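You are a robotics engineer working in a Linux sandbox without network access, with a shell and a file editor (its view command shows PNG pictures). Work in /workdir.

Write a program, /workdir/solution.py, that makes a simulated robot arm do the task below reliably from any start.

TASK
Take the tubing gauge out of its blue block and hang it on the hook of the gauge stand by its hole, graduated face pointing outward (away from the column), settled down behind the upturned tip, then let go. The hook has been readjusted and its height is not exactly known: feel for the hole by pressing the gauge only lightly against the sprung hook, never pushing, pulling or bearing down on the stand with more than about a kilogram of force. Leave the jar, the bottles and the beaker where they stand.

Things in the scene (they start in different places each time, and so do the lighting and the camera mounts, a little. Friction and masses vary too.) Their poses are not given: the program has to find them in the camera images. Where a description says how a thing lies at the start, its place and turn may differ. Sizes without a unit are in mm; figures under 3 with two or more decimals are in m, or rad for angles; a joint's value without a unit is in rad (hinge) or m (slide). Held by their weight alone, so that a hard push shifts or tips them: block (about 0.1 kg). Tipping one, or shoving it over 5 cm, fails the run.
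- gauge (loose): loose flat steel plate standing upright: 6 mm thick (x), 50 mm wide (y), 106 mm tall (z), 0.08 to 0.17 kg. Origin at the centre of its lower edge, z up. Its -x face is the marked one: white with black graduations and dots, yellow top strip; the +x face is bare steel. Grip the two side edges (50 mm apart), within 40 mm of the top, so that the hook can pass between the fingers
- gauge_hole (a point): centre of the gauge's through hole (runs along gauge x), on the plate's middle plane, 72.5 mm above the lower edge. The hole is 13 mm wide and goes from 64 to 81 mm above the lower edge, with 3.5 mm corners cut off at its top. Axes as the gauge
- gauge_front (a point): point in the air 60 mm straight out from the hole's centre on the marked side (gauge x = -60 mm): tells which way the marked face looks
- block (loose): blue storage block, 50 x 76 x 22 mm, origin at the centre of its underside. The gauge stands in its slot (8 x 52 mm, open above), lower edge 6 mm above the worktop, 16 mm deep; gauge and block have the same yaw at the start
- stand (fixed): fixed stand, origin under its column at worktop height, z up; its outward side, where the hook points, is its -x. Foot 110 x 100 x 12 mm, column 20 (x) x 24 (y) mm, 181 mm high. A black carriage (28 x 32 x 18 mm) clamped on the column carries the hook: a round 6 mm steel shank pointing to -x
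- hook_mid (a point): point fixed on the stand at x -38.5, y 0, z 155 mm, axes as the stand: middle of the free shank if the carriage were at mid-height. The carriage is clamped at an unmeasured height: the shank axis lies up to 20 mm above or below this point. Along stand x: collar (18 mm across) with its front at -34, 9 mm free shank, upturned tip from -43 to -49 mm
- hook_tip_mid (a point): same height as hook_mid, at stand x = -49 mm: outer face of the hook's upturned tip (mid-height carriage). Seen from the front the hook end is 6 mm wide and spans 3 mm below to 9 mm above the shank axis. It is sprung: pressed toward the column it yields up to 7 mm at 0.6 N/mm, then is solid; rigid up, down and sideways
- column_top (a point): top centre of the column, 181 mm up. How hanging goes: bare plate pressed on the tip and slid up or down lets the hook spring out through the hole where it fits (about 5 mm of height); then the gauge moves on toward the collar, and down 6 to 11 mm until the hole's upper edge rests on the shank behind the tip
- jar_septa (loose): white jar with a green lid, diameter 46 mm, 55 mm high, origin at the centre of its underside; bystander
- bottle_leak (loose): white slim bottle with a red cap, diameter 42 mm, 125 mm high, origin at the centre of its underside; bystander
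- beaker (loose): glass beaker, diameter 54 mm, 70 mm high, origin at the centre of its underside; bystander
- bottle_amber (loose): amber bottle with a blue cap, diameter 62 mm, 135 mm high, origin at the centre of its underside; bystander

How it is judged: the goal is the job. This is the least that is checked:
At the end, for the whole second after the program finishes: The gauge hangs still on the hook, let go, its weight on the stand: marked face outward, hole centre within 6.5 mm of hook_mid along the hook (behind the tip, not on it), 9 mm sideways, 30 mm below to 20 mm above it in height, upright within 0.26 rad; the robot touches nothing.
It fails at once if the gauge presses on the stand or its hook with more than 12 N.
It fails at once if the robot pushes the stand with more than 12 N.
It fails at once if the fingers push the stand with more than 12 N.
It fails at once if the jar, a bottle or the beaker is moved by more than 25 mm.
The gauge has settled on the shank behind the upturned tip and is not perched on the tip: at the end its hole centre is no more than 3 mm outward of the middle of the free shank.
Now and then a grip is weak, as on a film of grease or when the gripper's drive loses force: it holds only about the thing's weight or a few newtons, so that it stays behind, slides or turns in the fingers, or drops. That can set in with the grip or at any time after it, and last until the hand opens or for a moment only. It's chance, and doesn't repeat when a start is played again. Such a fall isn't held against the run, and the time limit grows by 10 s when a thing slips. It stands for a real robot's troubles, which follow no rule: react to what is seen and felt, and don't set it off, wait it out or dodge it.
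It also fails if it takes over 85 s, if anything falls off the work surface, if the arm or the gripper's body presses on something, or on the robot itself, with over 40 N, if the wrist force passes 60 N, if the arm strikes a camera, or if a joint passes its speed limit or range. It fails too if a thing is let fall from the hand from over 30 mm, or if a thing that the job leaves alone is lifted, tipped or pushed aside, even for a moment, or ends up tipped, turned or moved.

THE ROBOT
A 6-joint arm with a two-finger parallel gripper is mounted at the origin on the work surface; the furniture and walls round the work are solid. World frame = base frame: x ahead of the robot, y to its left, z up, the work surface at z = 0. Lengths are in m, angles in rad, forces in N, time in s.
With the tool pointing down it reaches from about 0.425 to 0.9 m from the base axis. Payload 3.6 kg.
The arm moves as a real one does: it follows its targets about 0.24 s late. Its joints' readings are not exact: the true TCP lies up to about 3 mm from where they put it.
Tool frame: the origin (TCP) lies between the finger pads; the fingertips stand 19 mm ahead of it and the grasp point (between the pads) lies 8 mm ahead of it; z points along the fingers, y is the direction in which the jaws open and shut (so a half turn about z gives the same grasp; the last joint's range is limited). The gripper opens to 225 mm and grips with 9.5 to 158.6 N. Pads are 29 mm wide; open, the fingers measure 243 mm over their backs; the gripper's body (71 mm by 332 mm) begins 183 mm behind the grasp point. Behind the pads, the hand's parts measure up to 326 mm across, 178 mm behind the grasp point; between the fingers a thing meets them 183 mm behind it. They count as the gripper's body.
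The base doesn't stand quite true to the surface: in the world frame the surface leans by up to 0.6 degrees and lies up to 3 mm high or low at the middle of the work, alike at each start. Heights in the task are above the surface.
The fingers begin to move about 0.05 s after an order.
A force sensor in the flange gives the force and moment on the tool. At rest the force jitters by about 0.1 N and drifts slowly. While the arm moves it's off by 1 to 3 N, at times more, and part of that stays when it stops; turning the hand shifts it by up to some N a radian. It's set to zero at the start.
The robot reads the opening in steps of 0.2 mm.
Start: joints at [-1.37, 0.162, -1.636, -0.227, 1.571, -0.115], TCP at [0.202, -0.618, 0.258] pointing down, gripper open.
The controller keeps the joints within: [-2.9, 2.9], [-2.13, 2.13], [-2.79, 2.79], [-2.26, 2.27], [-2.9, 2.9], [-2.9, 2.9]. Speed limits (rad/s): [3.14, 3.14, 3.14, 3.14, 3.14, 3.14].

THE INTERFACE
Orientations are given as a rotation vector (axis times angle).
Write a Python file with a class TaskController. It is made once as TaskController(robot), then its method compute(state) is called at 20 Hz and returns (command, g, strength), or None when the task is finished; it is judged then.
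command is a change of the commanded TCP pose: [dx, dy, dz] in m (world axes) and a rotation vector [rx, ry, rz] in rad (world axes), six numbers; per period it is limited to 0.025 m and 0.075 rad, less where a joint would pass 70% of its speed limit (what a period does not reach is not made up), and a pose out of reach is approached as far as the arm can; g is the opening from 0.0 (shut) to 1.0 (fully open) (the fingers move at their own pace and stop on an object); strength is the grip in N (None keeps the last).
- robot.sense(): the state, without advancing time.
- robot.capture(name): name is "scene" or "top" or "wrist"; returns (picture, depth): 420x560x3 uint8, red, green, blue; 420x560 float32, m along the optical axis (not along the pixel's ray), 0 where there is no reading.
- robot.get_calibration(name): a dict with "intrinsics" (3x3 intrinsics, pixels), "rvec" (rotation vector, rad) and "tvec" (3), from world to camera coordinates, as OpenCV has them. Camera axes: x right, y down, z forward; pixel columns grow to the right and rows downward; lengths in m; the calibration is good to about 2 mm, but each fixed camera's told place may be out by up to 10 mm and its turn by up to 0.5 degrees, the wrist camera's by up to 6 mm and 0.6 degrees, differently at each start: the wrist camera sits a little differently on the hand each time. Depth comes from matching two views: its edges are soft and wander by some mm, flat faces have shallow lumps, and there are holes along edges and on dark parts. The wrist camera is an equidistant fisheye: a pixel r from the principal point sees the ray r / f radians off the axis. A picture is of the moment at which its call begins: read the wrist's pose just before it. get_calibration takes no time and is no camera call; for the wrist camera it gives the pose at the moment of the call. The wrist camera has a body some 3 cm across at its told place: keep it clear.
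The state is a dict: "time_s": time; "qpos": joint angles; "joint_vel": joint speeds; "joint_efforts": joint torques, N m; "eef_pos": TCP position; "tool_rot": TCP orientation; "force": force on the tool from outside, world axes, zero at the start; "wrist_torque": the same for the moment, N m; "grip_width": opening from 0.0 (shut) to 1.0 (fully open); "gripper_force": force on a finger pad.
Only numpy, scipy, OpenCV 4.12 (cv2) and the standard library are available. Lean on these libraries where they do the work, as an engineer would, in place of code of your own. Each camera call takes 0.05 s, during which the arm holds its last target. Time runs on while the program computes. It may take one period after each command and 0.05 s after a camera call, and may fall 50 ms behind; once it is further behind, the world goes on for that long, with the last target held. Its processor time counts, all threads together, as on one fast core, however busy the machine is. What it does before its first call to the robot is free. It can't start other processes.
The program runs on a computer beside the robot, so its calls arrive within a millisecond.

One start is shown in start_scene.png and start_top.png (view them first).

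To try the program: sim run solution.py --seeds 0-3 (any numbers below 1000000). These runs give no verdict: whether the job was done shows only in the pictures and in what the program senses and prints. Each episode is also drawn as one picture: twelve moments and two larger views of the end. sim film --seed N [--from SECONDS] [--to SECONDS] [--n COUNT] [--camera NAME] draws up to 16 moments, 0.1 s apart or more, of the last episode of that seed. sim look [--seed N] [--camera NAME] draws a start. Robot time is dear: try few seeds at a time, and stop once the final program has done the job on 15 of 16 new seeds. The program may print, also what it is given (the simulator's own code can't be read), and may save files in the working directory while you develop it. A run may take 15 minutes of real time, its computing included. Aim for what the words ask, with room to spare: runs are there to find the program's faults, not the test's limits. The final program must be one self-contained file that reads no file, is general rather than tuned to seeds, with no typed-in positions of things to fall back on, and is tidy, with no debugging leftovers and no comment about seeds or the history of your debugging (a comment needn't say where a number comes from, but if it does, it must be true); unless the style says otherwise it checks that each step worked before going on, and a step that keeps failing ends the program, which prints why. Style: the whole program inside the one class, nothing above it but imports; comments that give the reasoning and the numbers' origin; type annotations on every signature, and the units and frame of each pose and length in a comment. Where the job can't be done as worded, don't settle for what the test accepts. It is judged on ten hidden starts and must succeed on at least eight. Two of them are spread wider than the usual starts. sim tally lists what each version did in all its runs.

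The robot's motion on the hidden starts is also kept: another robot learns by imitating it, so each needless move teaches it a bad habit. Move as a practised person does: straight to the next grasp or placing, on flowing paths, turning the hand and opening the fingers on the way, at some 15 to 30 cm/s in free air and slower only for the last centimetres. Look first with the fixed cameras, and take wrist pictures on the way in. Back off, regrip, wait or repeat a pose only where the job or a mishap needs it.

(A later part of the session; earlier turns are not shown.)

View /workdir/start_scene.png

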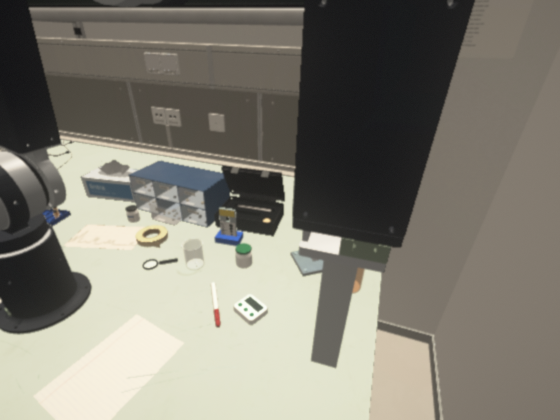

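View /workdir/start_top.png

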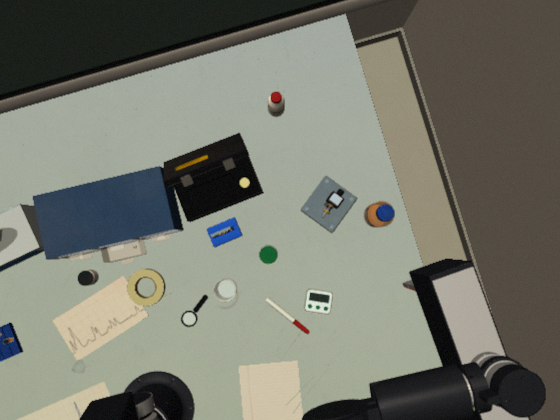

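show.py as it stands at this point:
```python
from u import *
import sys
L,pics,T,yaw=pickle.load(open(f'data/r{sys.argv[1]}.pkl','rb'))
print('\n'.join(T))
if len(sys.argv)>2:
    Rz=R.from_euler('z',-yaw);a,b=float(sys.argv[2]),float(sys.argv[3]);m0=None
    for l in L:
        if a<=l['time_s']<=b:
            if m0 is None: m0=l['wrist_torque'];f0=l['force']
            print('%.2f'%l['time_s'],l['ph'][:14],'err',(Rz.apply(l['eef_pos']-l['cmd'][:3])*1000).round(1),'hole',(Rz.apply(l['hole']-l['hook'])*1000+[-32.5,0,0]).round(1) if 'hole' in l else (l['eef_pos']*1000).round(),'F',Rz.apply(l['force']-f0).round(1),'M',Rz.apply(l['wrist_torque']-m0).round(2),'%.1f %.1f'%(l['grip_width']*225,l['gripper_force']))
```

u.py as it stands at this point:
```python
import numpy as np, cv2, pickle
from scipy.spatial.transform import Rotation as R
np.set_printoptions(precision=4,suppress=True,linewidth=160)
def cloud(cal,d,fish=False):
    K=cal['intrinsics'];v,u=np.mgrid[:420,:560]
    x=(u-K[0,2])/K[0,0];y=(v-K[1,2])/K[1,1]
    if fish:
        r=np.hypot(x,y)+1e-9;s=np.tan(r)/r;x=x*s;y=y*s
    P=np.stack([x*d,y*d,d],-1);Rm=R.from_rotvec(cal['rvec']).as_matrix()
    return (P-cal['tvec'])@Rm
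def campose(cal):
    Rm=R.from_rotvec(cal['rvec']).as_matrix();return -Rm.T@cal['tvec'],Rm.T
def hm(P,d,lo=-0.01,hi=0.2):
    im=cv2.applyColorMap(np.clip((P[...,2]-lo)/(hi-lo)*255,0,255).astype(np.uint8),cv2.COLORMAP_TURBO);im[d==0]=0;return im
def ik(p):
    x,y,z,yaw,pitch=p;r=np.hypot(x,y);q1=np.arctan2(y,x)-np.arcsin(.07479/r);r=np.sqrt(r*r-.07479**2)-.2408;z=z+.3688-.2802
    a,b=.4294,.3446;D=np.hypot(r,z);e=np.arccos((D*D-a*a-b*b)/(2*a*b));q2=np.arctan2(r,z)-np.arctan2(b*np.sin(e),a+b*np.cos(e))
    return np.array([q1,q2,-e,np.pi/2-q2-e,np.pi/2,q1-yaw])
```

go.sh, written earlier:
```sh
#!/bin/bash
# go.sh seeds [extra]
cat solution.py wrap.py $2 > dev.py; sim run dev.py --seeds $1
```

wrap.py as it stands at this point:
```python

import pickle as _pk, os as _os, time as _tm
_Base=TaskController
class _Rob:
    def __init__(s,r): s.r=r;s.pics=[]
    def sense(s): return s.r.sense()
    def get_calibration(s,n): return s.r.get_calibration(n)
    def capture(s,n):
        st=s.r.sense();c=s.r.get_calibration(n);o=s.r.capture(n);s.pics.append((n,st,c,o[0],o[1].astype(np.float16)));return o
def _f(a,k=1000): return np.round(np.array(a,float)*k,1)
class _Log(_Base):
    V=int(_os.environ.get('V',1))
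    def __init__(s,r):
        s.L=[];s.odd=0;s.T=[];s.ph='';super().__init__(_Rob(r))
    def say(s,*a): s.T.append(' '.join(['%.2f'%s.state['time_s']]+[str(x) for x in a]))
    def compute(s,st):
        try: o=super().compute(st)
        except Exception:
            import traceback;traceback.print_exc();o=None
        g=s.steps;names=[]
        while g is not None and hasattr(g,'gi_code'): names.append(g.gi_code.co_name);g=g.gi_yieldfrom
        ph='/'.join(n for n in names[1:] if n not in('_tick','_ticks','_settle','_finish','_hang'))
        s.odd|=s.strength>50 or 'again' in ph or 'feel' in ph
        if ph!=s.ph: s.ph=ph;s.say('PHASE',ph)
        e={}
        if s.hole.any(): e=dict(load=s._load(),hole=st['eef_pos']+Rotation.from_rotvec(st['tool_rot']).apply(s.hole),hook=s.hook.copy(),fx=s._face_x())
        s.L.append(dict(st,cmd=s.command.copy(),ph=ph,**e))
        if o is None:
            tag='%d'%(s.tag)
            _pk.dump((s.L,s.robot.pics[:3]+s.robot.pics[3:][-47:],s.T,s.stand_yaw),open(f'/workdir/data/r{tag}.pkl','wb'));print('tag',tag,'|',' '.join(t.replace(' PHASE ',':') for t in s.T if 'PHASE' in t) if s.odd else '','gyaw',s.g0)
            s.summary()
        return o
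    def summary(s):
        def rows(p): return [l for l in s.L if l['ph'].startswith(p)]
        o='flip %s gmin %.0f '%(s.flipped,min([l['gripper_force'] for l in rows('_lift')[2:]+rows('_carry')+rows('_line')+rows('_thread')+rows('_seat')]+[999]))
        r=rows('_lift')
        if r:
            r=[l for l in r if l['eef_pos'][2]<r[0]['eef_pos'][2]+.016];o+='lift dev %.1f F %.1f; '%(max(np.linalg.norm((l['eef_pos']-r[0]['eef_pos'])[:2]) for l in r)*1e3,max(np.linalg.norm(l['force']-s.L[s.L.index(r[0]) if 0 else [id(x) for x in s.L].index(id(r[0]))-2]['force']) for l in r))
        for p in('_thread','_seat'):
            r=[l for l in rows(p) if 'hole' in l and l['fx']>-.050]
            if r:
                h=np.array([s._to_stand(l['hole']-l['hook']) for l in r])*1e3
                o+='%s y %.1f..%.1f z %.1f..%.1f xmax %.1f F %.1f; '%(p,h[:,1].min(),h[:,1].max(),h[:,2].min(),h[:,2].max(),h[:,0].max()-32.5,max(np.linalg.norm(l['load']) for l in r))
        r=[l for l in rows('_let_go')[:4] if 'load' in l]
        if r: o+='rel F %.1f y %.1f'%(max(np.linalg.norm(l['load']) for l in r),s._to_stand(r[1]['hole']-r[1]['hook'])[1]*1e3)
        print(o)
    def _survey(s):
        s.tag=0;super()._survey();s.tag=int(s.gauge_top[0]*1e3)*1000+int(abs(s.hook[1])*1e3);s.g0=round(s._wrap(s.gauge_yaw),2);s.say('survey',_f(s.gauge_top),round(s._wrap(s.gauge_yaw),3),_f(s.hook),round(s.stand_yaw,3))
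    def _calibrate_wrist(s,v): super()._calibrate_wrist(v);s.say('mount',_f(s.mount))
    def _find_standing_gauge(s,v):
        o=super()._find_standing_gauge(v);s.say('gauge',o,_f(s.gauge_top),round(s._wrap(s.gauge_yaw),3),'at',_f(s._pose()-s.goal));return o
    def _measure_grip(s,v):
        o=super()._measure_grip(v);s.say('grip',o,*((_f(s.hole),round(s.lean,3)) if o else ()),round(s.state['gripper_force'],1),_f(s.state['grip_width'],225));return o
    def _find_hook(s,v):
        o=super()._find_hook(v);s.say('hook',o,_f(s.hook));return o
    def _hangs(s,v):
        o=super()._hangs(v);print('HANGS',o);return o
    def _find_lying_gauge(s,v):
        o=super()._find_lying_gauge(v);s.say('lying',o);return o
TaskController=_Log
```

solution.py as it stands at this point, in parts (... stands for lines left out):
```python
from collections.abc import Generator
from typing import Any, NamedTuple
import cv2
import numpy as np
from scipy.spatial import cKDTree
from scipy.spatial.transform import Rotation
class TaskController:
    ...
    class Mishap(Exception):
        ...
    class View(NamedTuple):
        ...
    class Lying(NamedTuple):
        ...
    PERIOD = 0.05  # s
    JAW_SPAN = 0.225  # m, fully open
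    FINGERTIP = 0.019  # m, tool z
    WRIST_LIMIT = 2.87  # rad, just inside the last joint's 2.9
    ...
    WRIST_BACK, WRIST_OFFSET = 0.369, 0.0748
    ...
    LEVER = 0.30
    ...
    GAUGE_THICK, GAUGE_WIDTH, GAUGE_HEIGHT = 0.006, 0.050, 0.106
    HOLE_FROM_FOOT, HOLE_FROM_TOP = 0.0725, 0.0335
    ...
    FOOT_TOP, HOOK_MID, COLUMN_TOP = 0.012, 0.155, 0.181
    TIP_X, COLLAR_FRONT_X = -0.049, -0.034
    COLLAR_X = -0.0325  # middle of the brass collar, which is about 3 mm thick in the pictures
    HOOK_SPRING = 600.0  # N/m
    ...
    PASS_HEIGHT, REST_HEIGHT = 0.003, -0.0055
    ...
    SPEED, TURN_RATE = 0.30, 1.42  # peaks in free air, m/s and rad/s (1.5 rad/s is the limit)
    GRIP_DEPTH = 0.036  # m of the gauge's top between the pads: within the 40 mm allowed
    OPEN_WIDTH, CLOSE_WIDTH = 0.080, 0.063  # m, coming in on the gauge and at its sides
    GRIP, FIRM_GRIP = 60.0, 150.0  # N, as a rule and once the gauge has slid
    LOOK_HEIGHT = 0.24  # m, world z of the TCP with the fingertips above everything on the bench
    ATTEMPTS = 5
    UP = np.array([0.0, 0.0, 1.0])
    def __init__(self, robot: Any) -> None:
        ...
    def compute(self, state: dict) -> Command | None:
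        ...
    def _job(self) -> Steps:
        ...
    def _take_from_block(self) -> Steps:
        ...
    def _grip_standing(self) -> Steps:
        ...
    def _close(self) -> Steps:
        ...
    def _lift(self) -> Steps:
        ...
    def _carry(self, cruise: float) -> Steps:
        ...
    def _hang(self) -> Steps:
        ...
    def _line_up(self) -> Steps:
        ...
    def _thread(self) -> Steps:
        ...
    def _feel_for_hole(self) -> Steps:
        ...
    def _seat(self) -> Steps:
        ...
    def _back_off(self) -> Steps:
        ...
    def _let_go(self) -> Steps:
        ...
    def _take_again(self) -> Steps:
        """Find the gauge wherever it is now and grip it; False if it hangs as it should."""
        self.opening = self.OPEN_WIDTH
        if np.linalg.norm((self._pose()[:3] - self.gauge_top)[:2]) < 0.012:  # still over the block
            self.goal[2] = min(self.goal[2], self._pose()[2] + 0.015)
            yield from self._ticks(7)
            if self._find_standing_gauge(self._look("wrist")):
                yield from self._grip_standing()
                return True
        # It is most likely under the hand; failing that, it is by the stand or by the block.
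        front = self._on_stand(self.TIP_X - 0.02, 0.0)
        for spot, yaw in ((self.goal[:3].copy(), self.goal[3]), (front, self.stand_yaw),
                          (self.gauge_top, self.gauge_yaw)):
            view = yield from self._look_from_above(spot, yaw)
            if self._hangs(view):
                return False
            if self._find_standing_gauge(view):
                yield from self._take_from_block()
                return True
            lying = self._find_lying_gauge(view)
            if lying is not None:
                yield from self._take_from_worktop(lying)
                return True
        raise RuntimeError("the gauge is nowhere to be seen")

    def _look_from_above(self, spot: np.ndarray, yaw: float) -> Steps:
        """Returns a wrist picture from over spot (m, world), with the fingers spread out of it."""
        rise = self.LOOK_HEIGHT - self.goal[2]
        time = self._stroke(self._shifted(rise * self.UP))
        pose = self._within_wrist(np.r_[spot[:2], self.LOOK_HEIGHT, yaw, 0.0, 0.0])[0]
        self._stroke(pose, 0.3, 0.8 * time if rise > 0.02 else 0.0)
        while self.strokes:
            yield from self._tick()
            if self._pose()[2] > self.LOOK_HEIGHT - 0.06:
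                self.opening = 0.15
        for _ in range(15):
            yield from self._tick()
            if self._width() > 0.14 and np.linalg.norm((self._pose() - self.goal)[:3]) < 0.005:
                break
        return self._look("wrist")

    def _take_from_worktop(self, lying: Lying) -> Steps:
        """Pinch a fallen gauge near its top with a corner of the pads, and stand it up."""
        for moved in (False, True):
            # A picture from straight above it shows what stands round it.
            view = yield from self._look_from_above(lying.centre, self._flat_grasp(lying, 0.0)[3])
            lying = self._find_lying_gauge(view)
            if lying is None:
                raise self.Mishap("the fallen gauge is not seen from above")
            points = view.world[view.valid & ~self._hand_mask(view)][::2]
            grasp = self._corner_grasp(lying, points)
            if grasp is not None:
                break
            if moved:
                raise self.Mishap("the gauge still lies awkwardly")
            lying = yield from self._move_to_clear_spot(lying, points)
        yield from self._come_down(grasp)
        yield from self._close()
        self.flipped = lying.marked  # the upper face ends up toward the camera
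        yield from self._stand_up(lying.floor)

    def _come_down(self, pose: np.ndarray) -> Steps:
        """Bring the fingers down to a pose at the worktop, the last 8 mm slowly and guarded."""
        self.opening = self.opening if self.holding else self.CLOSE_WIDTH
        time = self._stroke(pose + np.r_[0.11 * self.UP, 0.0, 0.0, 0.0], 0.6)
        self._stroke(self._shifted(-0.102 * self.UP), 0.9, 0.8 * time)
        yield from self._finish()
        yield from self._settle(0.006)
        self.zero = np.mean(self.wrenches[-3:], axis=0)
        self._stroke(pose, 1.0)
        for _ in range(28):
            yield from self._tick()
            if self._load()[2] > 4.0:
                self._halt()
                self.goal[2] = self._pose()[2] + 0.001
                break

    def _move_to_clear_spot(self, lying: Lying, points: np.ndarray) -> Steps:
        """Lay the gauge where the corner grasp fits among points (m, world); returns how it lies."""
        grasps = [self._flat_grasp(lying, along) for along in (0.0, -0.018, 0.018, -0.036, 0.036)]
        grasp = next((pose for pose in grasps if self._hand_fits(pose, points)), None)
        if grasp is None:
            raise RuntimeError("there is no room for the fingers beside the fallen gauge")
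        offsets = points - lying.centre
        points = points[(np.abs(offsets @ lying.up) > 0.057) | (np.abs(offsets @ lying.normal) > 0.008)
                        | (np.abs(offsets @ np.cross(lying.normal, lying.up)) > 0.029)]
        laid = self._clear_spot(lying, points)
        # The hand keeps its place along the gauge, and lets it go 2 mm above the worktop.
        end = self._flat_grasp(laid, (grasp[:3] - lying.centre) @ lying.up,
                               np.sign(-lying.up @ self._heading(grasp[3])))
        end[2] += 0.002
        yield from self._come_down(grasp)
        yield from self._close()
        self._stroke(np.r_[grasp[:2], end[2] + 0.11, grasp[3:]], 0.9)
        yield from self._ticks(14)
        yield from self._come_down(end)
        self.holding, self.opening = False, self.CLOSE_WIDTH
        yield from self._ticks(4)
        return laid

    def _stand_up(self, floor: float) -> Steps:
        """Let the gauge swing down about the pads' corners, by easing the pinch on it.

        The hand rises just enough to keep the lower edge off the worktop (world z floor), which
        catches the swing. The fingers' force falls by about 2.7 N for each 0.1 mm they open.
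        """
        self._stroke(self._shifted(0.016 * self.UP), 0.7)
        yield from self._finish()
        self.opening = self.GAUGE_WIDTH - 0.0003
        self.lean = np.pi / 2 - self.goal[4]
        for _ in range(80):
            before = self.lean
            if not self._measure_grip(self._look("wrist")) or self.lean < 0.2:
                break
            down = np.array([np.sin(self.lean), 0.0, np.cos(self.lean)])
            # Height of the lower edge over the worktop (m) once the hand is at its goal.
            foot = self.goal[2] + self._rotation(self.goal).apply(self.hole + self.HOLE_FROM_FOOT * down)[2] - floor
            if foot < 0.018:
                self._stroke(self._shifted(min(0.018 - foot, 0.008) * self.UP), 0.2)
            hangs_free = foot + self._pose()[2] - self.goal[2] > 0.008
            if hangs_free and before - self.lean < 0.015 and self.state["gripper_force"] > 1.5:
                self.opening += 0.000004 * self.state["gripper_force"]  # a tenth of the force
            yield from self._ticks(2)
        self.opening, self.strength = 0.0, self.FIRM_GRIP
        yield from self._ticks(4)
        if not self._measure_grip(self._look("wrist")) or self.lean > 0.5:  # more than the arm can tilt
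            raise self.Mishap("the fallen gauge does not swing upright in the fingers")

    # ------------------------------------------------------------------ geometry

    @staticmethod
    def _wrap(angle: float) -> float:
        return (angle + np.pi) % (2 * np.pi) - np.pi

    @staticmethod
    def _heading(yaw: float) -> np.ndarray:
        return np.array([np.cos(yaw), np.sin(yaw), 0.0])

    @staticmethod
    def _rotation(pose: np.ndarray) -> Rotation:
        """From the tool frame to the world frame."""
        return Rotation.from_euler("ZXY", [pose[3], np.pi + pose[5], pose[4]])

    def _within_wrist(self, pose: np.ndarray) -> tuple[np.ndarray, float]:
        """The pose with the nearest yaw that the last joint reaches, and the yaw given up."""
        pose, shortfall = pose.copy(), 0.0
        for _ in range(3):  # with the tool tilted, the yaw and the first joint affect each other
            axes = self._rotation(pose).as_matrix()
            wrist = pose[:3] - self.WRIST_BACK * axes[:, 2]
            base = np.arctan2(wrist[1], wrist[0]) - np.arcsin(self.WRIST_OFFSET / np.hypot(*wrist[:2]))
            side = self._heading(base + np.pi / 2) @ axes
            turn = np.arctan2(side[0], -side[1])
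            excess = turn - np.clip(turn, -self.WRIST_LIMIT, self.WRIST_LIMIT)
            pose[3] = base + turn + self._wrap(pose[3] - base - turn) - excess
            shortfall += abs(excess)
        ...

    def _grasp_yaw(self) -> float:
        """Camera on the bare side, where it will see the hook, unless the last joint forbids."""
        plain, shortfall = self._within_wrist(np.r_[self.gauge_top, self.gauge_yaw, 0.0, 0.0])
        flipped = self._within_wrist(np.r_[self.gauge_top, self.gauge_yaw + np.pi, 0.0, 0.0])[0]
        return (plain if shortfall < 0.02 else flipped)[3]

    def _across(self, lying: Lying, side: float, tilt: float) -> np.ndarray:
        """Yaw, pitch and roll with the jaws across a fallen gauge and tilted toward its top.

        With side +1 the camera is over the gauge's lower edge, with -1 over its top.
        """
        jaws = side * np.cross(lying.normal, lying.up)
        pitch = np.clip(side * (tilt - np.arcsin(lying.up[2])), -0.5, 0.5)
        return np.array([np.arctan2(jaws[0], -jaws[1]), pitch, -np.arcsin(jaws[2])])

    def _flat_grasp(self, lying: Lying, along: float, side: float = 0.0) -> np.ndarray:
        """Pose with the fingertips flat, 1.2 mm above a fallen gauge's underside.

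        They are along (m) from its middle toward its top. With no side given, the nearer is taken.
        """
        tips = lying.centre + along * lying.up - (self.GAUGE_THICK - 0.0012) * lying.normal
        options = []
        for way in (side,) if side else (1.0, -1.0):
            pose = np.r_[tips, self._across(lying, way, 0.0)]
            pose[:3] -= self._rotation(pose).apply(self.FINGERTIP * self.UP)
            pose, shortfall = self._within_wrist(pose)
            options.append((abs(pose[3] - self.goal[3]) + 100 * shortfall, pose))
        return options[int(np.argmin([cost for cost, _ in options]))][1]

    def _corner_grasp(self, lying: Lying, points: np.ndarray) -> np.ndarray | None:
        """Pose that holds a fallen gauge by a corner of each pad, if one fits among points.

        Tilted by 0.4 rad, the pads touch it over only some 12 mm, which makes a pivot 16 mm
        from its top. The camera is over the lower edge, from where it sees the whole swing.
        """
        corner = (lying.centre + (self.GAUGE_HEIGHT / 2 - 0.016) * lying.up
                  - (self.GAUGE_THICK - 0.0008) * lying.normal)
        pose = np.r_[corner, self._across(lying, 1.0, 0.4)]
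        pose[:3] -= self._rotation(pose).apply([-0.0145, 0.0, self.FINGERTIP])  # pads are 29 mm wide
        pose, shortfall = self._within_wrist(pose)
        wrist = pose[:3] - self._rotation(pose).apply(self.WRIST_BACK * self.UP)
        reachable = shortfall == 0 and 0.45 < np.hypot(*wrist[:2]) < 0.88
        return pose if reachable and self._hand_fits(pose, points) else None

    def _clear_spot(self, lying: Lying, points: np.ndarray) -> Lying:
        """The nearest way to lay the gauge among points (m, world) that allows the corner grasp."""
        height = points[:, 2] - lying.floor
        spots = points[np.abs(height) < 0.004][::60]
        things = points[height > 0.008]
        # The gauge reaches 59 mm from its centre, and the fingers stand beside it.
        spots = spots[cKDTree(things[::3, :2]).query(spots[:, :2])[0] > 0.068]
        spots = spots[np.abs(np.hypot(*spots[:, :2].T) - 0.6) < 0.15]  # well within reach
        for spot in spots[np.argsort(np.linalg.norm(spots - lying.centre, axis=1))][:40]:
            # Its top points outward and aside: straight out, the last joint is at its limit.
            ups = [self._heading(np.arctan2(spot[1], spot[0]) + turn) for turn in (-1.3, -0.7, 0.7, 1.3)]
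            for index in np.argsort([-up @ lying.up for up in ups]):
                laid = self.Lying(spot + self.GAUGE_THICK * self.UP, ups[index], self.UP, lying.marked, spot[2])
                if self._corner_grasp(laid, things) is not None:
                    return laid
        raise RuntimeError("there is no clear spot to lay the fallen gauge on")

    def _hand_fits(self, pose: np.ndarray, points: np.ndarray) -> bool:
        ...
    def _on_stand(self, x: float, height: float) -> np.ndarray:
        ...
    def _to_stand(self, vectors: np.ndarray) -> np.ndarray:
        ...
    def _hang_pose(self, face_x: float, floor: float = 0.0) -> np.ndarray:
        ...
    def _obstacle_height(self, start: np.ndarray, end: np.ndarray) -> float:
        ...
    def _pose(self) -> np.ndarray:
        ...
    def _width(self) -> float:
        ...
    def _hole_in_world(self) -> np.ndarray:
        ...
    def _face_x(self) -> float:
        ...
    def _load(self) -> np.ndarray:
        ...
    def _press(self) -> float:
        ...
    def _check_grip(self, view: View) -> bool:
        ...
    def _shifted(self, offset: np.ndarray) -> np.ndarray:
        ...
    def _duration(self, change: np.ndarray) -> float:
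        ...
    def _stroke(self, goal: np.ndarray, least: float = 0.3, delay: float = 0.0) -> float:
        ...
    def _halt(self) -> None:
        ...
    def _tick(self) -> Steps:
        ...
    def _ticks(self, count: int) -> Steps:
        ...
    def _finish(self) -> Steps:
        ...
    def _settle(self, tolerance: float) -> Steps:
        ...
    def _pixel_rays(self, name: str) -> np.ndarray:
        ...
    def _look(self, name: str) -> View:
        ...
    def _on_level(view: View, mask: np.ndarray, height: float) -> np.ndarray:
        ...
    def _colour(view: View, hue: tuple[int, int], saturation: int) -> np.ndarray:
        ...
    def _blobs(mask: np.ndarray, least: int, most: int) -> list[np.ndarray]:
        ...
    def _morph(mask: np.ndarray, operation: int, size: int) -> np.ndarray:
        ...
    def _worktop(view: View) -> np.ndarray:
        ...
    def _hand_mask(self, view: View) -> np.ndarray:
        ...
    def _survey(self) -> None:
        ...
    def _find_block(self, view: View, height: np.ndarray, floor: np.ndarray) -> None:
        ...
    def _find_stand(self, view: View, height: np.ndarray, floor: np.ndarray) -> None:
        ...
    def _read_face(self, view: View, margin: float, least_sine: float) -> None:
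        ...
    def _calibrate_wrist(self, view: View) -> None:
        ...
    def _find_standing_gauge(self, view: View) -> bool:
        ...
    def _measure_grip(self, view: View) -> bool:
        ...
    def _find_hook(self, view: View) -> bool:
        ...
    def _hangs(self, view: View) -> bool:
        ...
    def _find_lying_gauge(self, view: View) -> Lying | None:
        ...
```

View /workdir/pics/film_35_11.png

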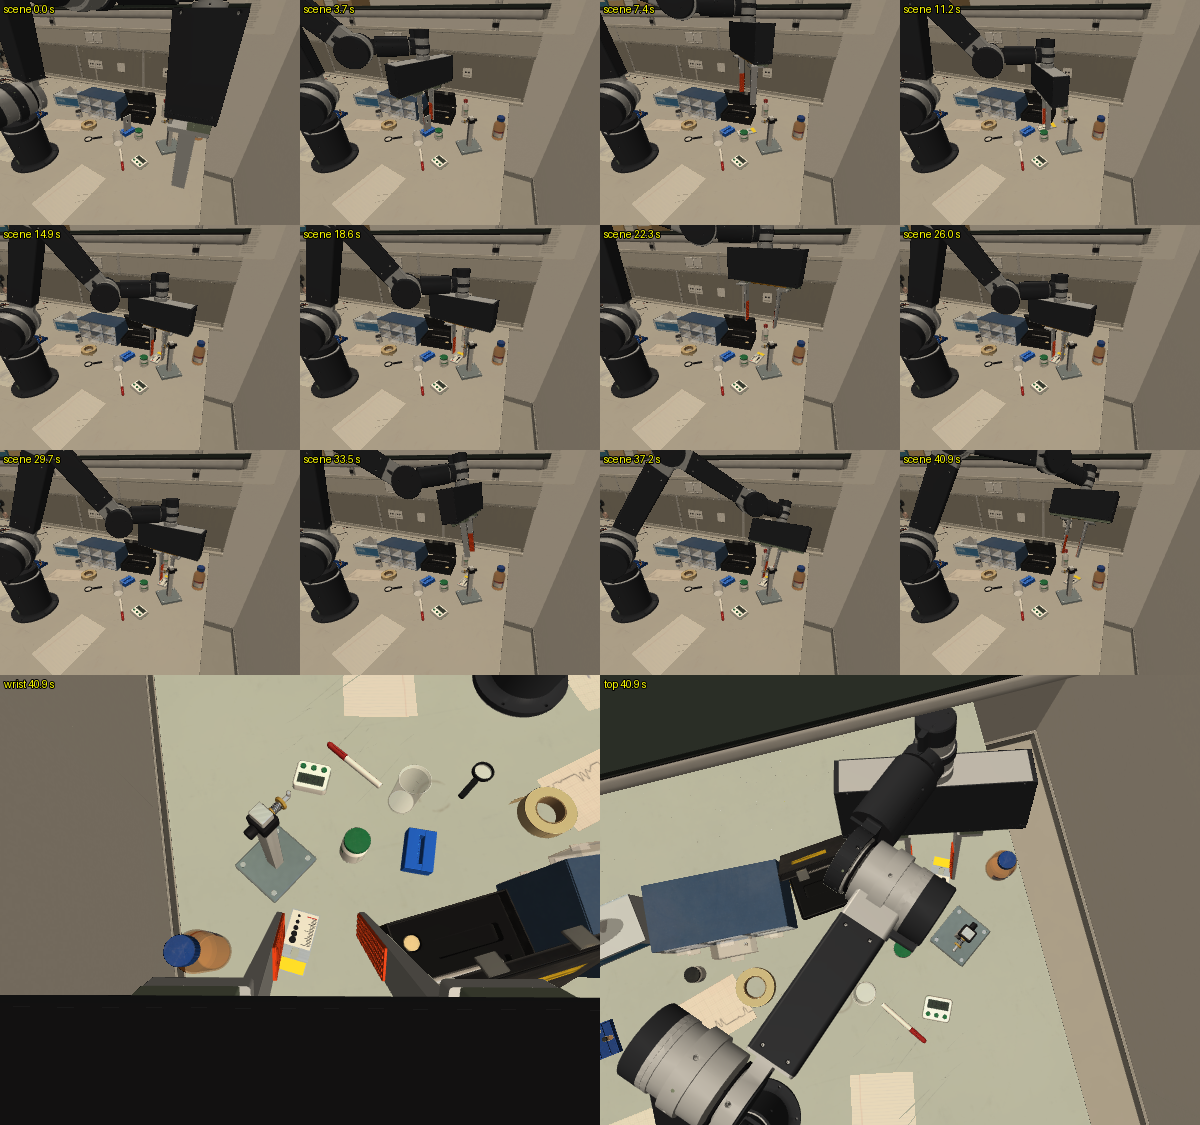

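```bash
cd /workdir; python3 - <<'E'
s=open('solution.py').read()
s=s.replace('''        time = self._stroke(self._shifted(rise * self.UP))
''','''        time = self._stroke(self._shifted(rise * self.UP))
        self._stroke(np.r_[self.goal[:4], 0.0, 0.0], 0.7 * time, 0.2 * time)  # level the hand
''')
s=s.replace("reachable = shortfall == 0 and 0.45 < np.hypot(*wrist[:2]) < 0.88","reachable = shortfall == 0 and 0.45 < np.hypot(*wrist[:2]) < 0.72")
s=s.replace("spots = spots[np.abs(np.hypot(*spots[:, :2].T) - 0.6) < 0.15]","spots = spots[np.abs(np.hypot(*spots[:, :2].T) - 0.54) < 0.1]")
s=s.replace("for turn in (-1.3, -0.7, 0.7, 1.3)]","for turn in (-1.5, -0.9, 0.9, 1.5)]")
open('solution.py','w').write(s)
w=open('wrap.py').read()
w=w.replace("        if o is None:\n","        if len(s.L)%40==0 and s.odd: _pk.dump((s.L,[],s.T,s.stand_yaw),open(f'/workdir/data/r{s.tag}.pkl','wb'))\n        if o is None:\n")
w=w.replace("round(s.state['gripper_force'],1),_f(s.state['grip_width'],225))","round(s.state['gripper_force'],1),_f(s.state['grip_width'],225),'cmd %.2f z %.1f'%(s.opening*1e3,s._pose()[2]*1e3))")
w=w.replace("s.say('lying',o)","s.say('lying',*(() if o is None else (_f(o.centre),_f(o.up,1),_f(o.normal,1),o.marked,_f(o.floor))))")
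open('wrap.py','w').write(w)
E
cat > x3.py <<'E'

class _X(TaskController):
    dropped=False
    LEAN=1
    def _carry(s,cruise):
        if not s.dropped:
            s.dropped=True
            s._stroke(np.r_[.33,-.47,cruise+.017,.55,0,0],1.2);yield from s._finish()
            s._stroke(np.r_[.33,-.47,.092,.55,.45*s.LEAN,0],.8);yield from s._finish();yield from s._ticks(5)
            s.holding=False;s.opening=.06;yield from s._ticks(10)
            raise s.Mishap('injected')
        yield from super()._carry(cruise)
    ATTEMPTS=2
TaskController=_X
E
cat > s.sh <<'E'
python3 show.py "$@" | cut -c1-150 | sed 's/_take_again\///g;s/_take_from_worktop/W/g'
E
chmod +x s.sh; rm -f data/r*; ./go.sh 1 x3.py | grep -v -e printed | sed 's/_take_again\///g;s/_take_from_worktop/W/g'; ./s.sh 415338 | awk '$1>5'
```

```text
seed 1: ran (17.15 s)
  peaks (forces smoothed over 0.04 s; joint_speed as a share of its limit): {'wrist_N': 7.36, 'joint_speed': 0.58}
    Mishap: injected.
    HANGS False
    Mishap: the gauge has left the fingers.
    Stopped: 2 attempts in a row went wrong.
    tag 415338 | 0.00:_take_from_block 2.75:_take_from_block/_grip_standing 3.85:_take_from_block/_grip_standing/_close 4.05:_lift 4.70:_carry 7.95:_look_from_above 9.20:W/_look_from_above 9.75:W/_come_down 12.80:W/_close 13.00:W/_stand_up 15.85: gyaw -0.99
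    flip False gmin 0 lift dev 1.7 F 6.7; 
seed 1 drawn, picture: /workdir/pics/film_36_1.png
1 run
7.95 PHASE _look_from_above
9.20 gauge False [ 422.4 -185.9  109.4] -0.988 at [-0.4 -0.1 -2.   0.6  5.1  2.3]
9.20 lying [ 328.1 -478.2    5.6] [-0.9 -0.5  0. ] [0. 0. 1.] False -0.4
9.20 PHASE W/_look_from_above
9.75 lying [ 328.7 -478.9    5.5] [-0.9 -0.5  0. ] [0. 0. 1.] False -0.4
9.75 PHASE W/_come_down
12.80 PHASE W/_close
13.00 PHASE W/_stand_up
13.70 grip True [ 4.3  0.  27.9] 1.063 60.0 46.2 cmd 49.70 z 34.0
13.85 grip True [ 3.3  0.  28.5] 1.02 10.6 48.3 cmd 49.70 z 38.1
14.00 grip True [ 2.6  0.  29. ] 0.981 2.2 49.7 cmd 49.70 z 41.7
14.15 grip True [ 1.9  0.  30.1] 0.919 1.9 49.7 cmd 49.70 z 47.3
14.30 grip True [ 1.  0. 31.] 0.857 1.8 49.7 cmd 49.70 z 53.0
14.45 grip True [ 0.   0.  31.9] 0.8 1.8 49.7 cmd 49.70 z 58.0
14.60 grip True [-1.2  0.  32.5] 0.735 1.7 49.7 cmd 49.70 z 63.2
14.75 grip True [-2.3  0.  33.4] 0.668 1.7 49.7 cmd 49.70 z 68.5
14.90 grip True [-3.5  0.  34.1] 0.606 1.7 49.7 cmd 49.70 z 73.8
15.05 grip True [-5.   0.  34.7] 0.53 1.6 49.7 cmd 49.70 z 79.1
15.20 grip True [-6.5  0.  35.2] 0.459 1.6 49.7 cmd 49.70 z 84.4
15.35 grip True [-8.2  0.  36. ] 0.385 1.6 49.7 cmd 49.70 z 89.7
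15.50 grip True [-10.2   0.   36.2] 0.293 1.6 49.7 cmd 49.70 z 95.0
15.65 grip True [-12.3   0.   36.4] 0.196 1.7 49.7 cmd 49.70 z 100.2
15.85 PHASE
```

```bash
cd /workdir; python3 - <<'E'
s=open('solution.py').read()
s=s.replace('"""Pinch a fallen gauge near its top with a corner of the pads, and stand it up."""','"""Pinch a fallen gauge by its very top, and stand it up."""')
s=s.replace("_corner_grasp","_top_grasp").replace("corner grasp","grasp at its top")
s=s.replace('''        yield from self._come_down(grasp)
        yield from self._close()
        self.flipped = lying.marked  # the upper face ends up toward the camera
''','''        yield from self._come_down(grasp)
        self.flipped = lying.marked  # the upper face ends up toward the camera
''')
a=s.index("    def _stand_up");b=s.index("    # ------------------------------------------------------------------ geometry")
s=s[:a]+'''    def _stand_up(self, floor: float) -> Steps:
        """Raise the gauge in a pinch so light that it swings down, then slide the pads down it.

        The hand rises just enough to keep the lower edge off the worktop (world z floor), which
        catches the swing.
        """
        self.opening = self.GAUGE_WIDTH + 0.0003
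        yield from self._ticks(4)
        yield from self._pinch(8.0, 10)  # squares the gauge between the pads
        pinch, self.lean = 3.0, np.pi / 2
        yield from self._pinch(pinch, 4)
        self._stroke(np.r_[self.goal[:3] + 0.020 * self.UP, self.goal[3], 0.0, 0.0], 0.7)
        yield from self._pinch(pinch, 14)
        for _ in range(60):
            before = self.lean
            if not self._measure_grip(self._look("wrist")):
                raise self.Mishap("the gauge slid out of the pinch")
            down = np.array([np.sin(self.lean), 0.0, np.cos(self.lean)])  # tool frame
            foot = self._pose()[2] - (self.hole + self.HOLE_FROM_FOOT * down)[2] - floor  # m over it
            if self.lean < 0.15 or (self.lean < 0.3 and foot > 0.004):
                break
            if foot > 0.008 and before - self.lean < 0.015:  # hangs free, but does not swing
                pinch = max(0.85 * pinch, 1.3)
            rise = 0.014 - (foot + self.goal[2] - self._pose()[2])
            self._stroke(self._shifted(np.clip(rise, 0.0, 0.009) * self.UP), 0.2)
            yield from self._pinch(pinch, 2)
        else:
            raise self.Mishap("the fallen gauge does not swing upright in the fingers")
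        # With its lower edge on the worktop, pushing along it slides it up between the pads.
        self._halt()
        rotation = self._rotation(self.goal)
        top = self.hole - self.HOLE_FROM_TOP * down
        way = self.GRIP_DEPTH - 0.004 - (self.FINGERTIP - top[2])
        self._stroke(np.r_[self._pose()[:3] - foot * self.UP + rotation.apply(way * down), self.goal[3:]], 1.3)
        yield from self._pinch(max(pinch, 2.0), 32)
        yield from self._close()
        if not self._measure_grip(self._look("wrist")) or abs(self.lean) > 0.45:
            raise self.Mishap("the gauge did not stay upright in the fingers")

    def _pinch(self, force: float, periods: int) -> Steps:
        """Hold a pad force (N) below the gripper's least strength, by trimming the opening.

        The force changes by up to 27 N per mm of opening, so this mends under half the error
        in a period, which is stable with the fingers' delay.
        """
        for _ in range(periods):
            self.opening += 0.000013 * (self.state["gripper_force"] - force)
            yield from self._tick()

'''+s[b:]
a=s.index("    def _across");b=s.index("    def _clear_spot")
s=s[:a]+'''    def _flat_grasp(self, lying: Lying, along: float, side: float = 0.0) -> np.ndarray:
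        """Pose with the jaws across a fallen gauge and the fingertips 1 mm above its underside.

        They are along (m) from its middle toward its top. With side +1 the camera is over its
        lower edge, with -1 over its top; with no side given, the shorter turn decides.
        """
        tips = lying.centre + along * lying.up - (self.GAUGE_THICK - 0.001) * lying.normal
        best, cost = None, np.inf
        for way in (side,) if side else (1.0, -1.0):
            jaws = way * np.cross(lying.normal, lying.up)
            pitch = np.clip(-way * np.arcsin(lying.up[2]), -0.3, 0.3)
            pose = np.r_[tips, np.arctan2(jaws[0], -jaws[1]), pitch, -np.arcsin(jaws[2])]
            pose[:3] -= self._rotation(pose).apply(self.FINGERTIP * self.UP)
            pose, shortfall = self._within_wrist(pose)
            turn = abs(pose[3] - self.goal[3]) + (2 * np.pi if shortfall else 0.0)
            if turn < cost:
                best, cost = pose, turn
        return best

    def _top_grasp(self, lying: Lying, points: np.ndarray) -> np.ndarray | None:
        """Pose that pinches a fallen gauge's last 10 mm, if it fits among points (m, world).

        So short a contact makes a pivot, and it lies well inside the 29 mm wide pads. The
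        camera is over the gauge's lower edge, from where it sees the whole swing.
        """
        pose = self._flat_grasp(lying, self.GAUGE_HEIGHT / 2 - 0.010 + 0.0145, 1.0)
        square = abs(self._rotation(pose).apply([0.0, 1.0, 0.0]) @ lying.up) < 0.03
        return pose if square and np.hypot(*pose[:2]) > 0.41 and self._hand_fits(pose, points) else None

'''+s[b:]
open('solution.py','w').write(s)
E
rm -f data/r*; ./go.sh 1 x3.py | grep -v -e printed | sed 's/_take_again\///g;s/_take_from_worktop/W/g;s/[0-9.]*:W.\(_stand_up\)[/_pinch]* //g'; ./s.sh 415338 | awk '$1>5' | grep -v 'PHASE W/_stand_up'
```

```text
seed 1: ran (27.5 s)
  peaks (forces smoothed over 0.04 s; joint_speed as a share of its limit): {'wrist_N': 13.66, 'joint_speed': 0.58}
    Mishap: injected.
    HANGS False
    HANGS True
    tag 415338 | 0.00:_take_from_block 2.75:_take_from_block/_grip_standing 3.85:_take_from_block/_grip_standing/_close 4.05:_lift 4.70:_carry 7.95:_look_from_above 9.20:W/_look_from_above 9.75:W/_come_down 19.55:W/_stand_up/_close 19.60:_lift 20.35:_carry/_carry 21.00:_line_up 21.95:_thread 23.75:_seat 25.15:_let_go 26.15: gyaw -0.99
    flip False gmin 0 lift dev 355.7 F 16.2; _thread y -0.7..-0.4 z 3.2..3.5 xmax -40.3 F 1.0; _seat y -2.2..0.7 z -5.0..3.1 xmax -35.1 F 1.4; rel F 3.8 y -0.7
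seed 1 drawn, picture: /workdir/pics/film_37_1.png
1 run
7.95 PHASE _look_from_above
9.20 gauge False [ 422.4 -185.9  109.4] -0.988 at [-0.4 -0.1 -2.   0.6  5.1  2.3]
9.20 lying [ 328.1 -478.2    5.6] [-0.9 -0.5  0. ] [0. 0. 1.] False -0.4
9.20 PHASE W/_look_from_above
9.75 lying [ 328.7 -478.9    5.5] [-0.9 -0.5  0. ] [0. 0. 1.] False -0.4
9.75 PHASE W/_come_down
14.45 grip True [40.3  0.  21.4] 1.435 3.1 49.8 cmd 49.74 z 33.6
14.60 grip True [40.9  0.  23. ] 1.39 3.0 49.8 cmd 49.74 z 38.2
14.75 grip True [39.8  0.  23.8] 1.357 3.0 49.8 cmd 49.74 z 41.1
14.90 grip True [40.4  0.  25.2] 1.319 3.0 49.8 cmd 49.74 z 44.8
15.05 grip True [39.2  0.  26.2] 1.28 3.0 49.8 cmd 49.74 z 48.9
15.20 grip True [39.2  0.  27.5] 1.239 3.0 49.8 cmd 49.74 z 52.7
15.35 grip True [38.4  0.  28.6] 1.198 3.0 49.8 cmd 49.74 z 56.6
15.50 grip True [38.   0.  29.8] 1.157 3.0 49.8 cmd 49.74 z 60.5
15.65 grip True [37.6  0.  31.2] 1.118 3.0 49.8 cmd 49.74 z 64.4
15.80 grip True [36.9  0.  32.4] 1.072 3.0 49.8 cmd 49.74 z 68.4
15.95 grip True [35.5  0.  33.3] 1.026 3.0 49.8 cmd 49.74 z 72.3
16.10 grip True [34.7  0.  34.5] 0.986 3.0 49.8 cmd 49.74 z 76.3
16.25 grip True [34.   0.  35.9] 0.937 3.0 49.8 cmd 49.74 z 80.3
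16.40 grip True [33.  0. 37.] 0.885 3.0 49.8 cmd 49.74 z 84.2
16.55 grip True [31.9  0.  38.1] 0.837 3.0 49.8 cmd 49.74 z 88.0
16.70 grip True [30.4  0.  39.5] 0.773 2.9 49.8 cmd 49.74 z 92.1
16.85 grip True [29.   0.  40.2] 0.724 2.9 49.8 cmd 49.74 z 96.1
17.00 grip True [27.6  0.  41.8] 0.665 2.9 49.8 cmd 49.73 z 100.2
17.15 grip True [25.9  0.  43. ] 0.605 2.9 49.8 cmd 49.73 z 104.3
17.30 grip True [23.9  0.  44.4] 0.517 2.9 49.8 cmd 49.73 z 108.1
17.45 grip True [21.5  0.  45.6] 0.447 2.9 49.8 cmd 49.72 z 112.1
17.60 grip True [18.2  0.  46.7] 0.336 2.8 49.8 cmd 49.72 z 116.2
17.75 grip True [12.7  0.  48.2] 0.164 2.8 49.8 cmd 49.72 z 120.4
17.90 grip True [ 5.8  0.  48.6] -0.061 2.7 49.8 cmd 49.71 z 124.4
19.60 grip True [ 8.3  0.  22.5] -0.016 3.0 50.0 cmd 0.00 z 95.6
19.60 PHASE _lift
20.25 grip True [ 8.1  0.  22.6] -0.018 60.0 49.3 cmd 0.00 z 106.7
20.35 grip True [ 8.3  0.  22.4] -0.019 60.0 49.3 cmd 0.00 z 119.7
20.35 PHASE _carry/_carry
20.70 grip True [ 8.3  0.  22.6] -0.02 60.0 49.3 cmd 0.00 z 157.0
20.70 hook False [ 441.8 -338.6  155. ]
21.00 PHASE _line_up
21.20 grip True [ 8.3  0.  22.8] -0.019 60.0 49.3 cmd 0.00 z 180.5
21.20 hook True [ 449.9 -348.4  145.7]
21.45 grip True [ 8.2  0.  22.6] -0.022 60.0 49.3 cmd 0.00 z 179.6
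21.45 hook True [ 449.5 -348.1  146.1]
21.70 grip True [ 8.2  0.  22.5] -0.025 60.0 49.3 cmd 0.00 z 172.8
21.70 hook True [ 449.3 -348.5  146.5]
21.95 grip True [ 8.1  0.  22.7] -0.019 60.0 49.3 cmd 0.00 z 171.0
21.95 hook True [ 449.3 -348.7  147. ]
21.95 PHASE _thread
23.75 PHASE _seat
25.15 PHASE _let_go
26.15 PHASE
```

```bash
cd /workdir; python3 - <<'E'
s=open('solution.py').read()
s=s.replace('''        time = self._stroke(pose + np.r_[0.11 * self.UP, 0.0, 0.0, 0.0], 0.6)
        self._stroke(self._shifted(-0.102 * self.UP), 0.9, 0.8 * time)
''','''        time = self._stroke(np.r_[pose[:2], self.LOOK_HEIGHT, pose[3:]], 0.6)
        self._stroke(np.r_[pose[:2], pose[2] + 0.008, pose[3:]], 0.9, 0.85 * time)
''')
s=s.replace('''        self._stroke(np.r_[grasp[:2], end[2] + 0.11, grasp[3:]], 0.9)
        yield from self._ticks(14)
''','''        self._stroke(self._shifted(0.008 * self.UP), 0.5)
        self._stroke(np.r_[grasp[:2], self.LOOK_HEIGHT, grasp[3:]], 0.9, 0.3)
        while self.command[2] < self.LOOK_HEIGHT - 0.02:
            yield from self._tick()
''')
s=s.replace("last 10 mm","last 12 mm").replace("self.GAUGE_HEIGHT / 2 - 0.010 + 0.0145","self.GAUGE_HEIGHT / 2 - 0.012 + 0.0145")
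s=s.replace("np.clip(rise, 0.0, 0.009)","np.clip(rise, 0.0, 0.012)").replace("rise = 0.014 - (foot","rise = (0.022 if self.lean > 0.7 else 0.014) - (foot")
open('solution.py','w').write(s)
from u import *
D=pickle.load(open('data/d0.pkl','rb'));P=cloud(D['top'][0],D['top'][2])
for u in (50,150,250,330):
    print([tuple(P[v,u].round(2).tolist()) for v in range(0,100,6) if P[v,u,2]>.25][-3:])
E
cat > x4.py <<'E'
TaskController.LEAN=-1
TaskController.ATTEMPTS=3
E
cat x3.py x4.py > x5.py
F='s/_take_again\///g;s/_take_from_worktop/W/g;s/_take_from_block/B/g;s/[0-9.]*:W.\(_stand_up\)[/_pinch]* //g'
rm -f data/r*; ./go.sh 0,4 x5.py | grep -v -e printed | sed "$F"
cat > x6.py <<'E'

class _X(TaskController):
    def _thread(s):
        if not hasattr(s,'once'):
            s.once=1;d={445:(0,.0055),415:(0,-.0055),439:(.0045,0)}[s.tag//1000]
            v=np.r_[d[0]*s._heading(s.stand_yaw+np.pi/2)[:2],d[1]];print('true hook',_f(s.hook));s.hook=s.hook+v;s._stroke(s._shifted(v),.4)
        o=yield from super()._thread();print('thread',o,_f(s.hook));return o
TaskController=_X
E
mkdir -p keep; mv data/r* keep/; ./go.sh 0-2 x6.py | grep -v -e printed | sed "$F"
```

```text
[(0.65, 0.02, 0.63), (0.64, 0.03, 0.61), (0.64, 0.03, 0.6)]
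[(0.69, -0.12, 0.62), (0.68, -0.11, 0.61), (0.68, -0.11, 0.6)]
[(0.72, -0.26, 0.62), (0.72, -0.26, 0.61), (0.41, -0.3, 1.44)]
[(0.76, -0.38, 0.63), (0.75, -0.38, 0.61), (0.75, -0.38, 0.59)]
seed 0: ran (30.2 s, 0.05 s of it while the program computed)
  peaks (forces smoothed over 0.04 s; joint_speed as a share of its limit): {'wrist_N': 13.87, 'joint_speed': 0.46}
    Mishap: injected.
    HANGS False
    HANGS False
    Mishap: the gauge is not seen hanging behind the tip.
    HANGS True
    tag 445416 | 0.00:B 2.75:B/_grip_standing 3.80:B/_grip_standing/_close 4.00:_lift 4.65:_carry 7.85:_look_from_above 9.10:W/_look_from_above 9.55:W/_come_down 20.95:W/_stand_up/_close 21.00:_lift 21.80:_carry/_carry 22.70:_line_up 23.90:_thread 25.70:_seat 27.15:_let_go 28.15:_look_from_above 28.85: gyaw 0.42
    flip True gmin 0 lift dev 276.7 F 25.8; _thread y -0.1..-0.1 z 3.0..3.0 xmax -40.5 F 1.3; _seat y -0.3..0.0 z -5.3..3.0 xmax -34.7 F 4.1; rel F 3.3 y -0.1
seed 4: ran (43.0 s)
  peaks (forces smoothed over 0.04 s; joint_speed as a share of its limit): {'wrist_N': 12.73, 'joint_speed': 0.53}
    Mishap: injected.
    HANGS False
    The hook did not take the gauge: backing off to look again.
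    The hook did not take the gauge: backing off to look again.
    The hook did not take the gauge: backing off to look again.
    Stopped: the hook does not go through the hole.
    tag 414399 | 0.00:B 2.50:B/_grip_standing 3.55:B/_grip_standing/_close 3.75:_lift 4.40:_carry 8.15:_look_from_above 9.40:W/_look_from_above 9.80:W/_come_down 21.20:W/_stand_up/_close 21.25:_lift 22.00:_carry/_carry 22.90:_line_up 23.85:_thread 25.65:_seat 26.50:_back_off 29.15:_line_up 30.10:_thread 31.90:_seat 32.80:_back_off 35.45:_line_up 36.40:_thread 38.20:_seat 39.05:_back_off 41.70: gyaw -1.46
    flip True gmin 0 lift dev 203.1 F 13.2; _thread y -0.4..-0.1 z 2.9..4.3 xmax -39.8 F 1.5; _seat y -0.5..0.2 z 0.0..3.3 xmax -34.5 F 9.5; 
seed 0 drawn, picture: /workdir/pics/film_39_0.png
seed 4 drawn, picture: /workdir/pics/film_39_4.png
2 run
seed 0: ran (18.2 s)
  peaks (forces smoothed over 0.04 s; joint_speed as a share of its limit): {'wrist_N': 9.25, 'joint_speed': 0.3}
    true hook [ 510.7 -414.9  169.5]
    thread False [ 510.7 -414.9  175. ]
    The hook did not take the gauge: backing off to look again.
    thread True [ 510.7 -414.8  169.7]
    HANGS True
    tag 445416 | 0.00:B 2.75:B/_grip_standing 3.80:B/_grip_standing/_close 4.00:_lift 4.65:_carry 5.55:_line_up 6.50:_thread/_thread 7.60:_thread/_thread/_feel_for_hole 10.15:_back_off 11.65:_line_up 12.60:_thread/_thread 14.40:_seat 15.85:_let_go 16.85: gyaw 0.42
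    flip False gmin 60 lift dev 1.6 F 7.8; _thread y -1.2..-0.0 z 2.7..12.5 xmax -40.4 F 3.4; _seat y -0.3..0.1 z -5.4..3.0 xmax -34.3 F 2.1; rel F 3.3 y -0.1
seed 1: ran (13.4 s)
  peaks (forces smoothed over 0.04 s; joint_speed as a share of its limit): {'wrist_N': 7.36, 'joint_speed': 0.52}
    true hook [ 449.3 -348.8  147.2]
    thread True [ 449.3 -348.8  147.4]
    HANGS True
    tag 415338 | 0.00:B 2.75:B/_grip_standing 3.85:B/_grip_standing/_close 4.05:_lift 4.70:_carry 5.55:_line_up 6.50:_thread/_thread 7.65:_thread/_thread/_feel_for_hole 8.75:_thread/_thread 9.60:_seat 11.05:_let_go 12.05: gyaw -0.99
    flip False gmin 60 lift dev 1.7 F 6.7; _thread y -1.3..-0.0 z 1.0..6.1 xmax -39.6 F 2.3; _seat y -2.1..0.8 z -5.2..3.7 xmax -34.9 F 1.5; rel F 3.9 y -0.6
seed 2: ran (18.8 s)
  peaks (forces smoothed over 0.04 s; joint_speed as a share of its limit): {'wrist_N': 11.12, 'joint_speed': 0.47}
    Mishap: the gauge slips and stays behind.
    true hook [ 500.  -461.4  152.3]
    thread False [ 502.6 -457.8  154.3]
    The hook did not take the gauge: backing off to look again.
    thread True [ 499.8 -461.3  152.5]
    HANGS True
    tag 439459 | 0.00:B 2.45:B/_grip_standing 3.55:B/_grip_standing/_close 3.75:_lift 4.20:_take_again 4.60:_grip_standing 5.50:_grip_standing/_close 5.70:_lift 6.35:_carry 8.05:_line_up 9.00:_thread/_thread 10.20:_thread/_thread/_feel_for_hole 10.60:_thread/_thread 10.85:_back_off 12.35:_line_up 13.30:_thread/_thread 15.10:_seat 16.50:_let_go 17.45: gyaw -2.38
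    flip False gmin 4 lift dev 2.0 F 7.7; _thread y -1.4..-0.2 z 0.8..3.0 xmax -40.5 F 4.1; _seat y -0.7..0.0 z -5.0..3.0 xmax -34.3 F 2.6; rel F 3.8 y -0.3
seed 0 drawn, picture: /workdir/pics/film_42_0.png
seed 1 drawn, picture: /workdir/pics/film_42_1.png
seed 2 drawn, picture: /workdir/pics/film_42_2.png
3 run
```

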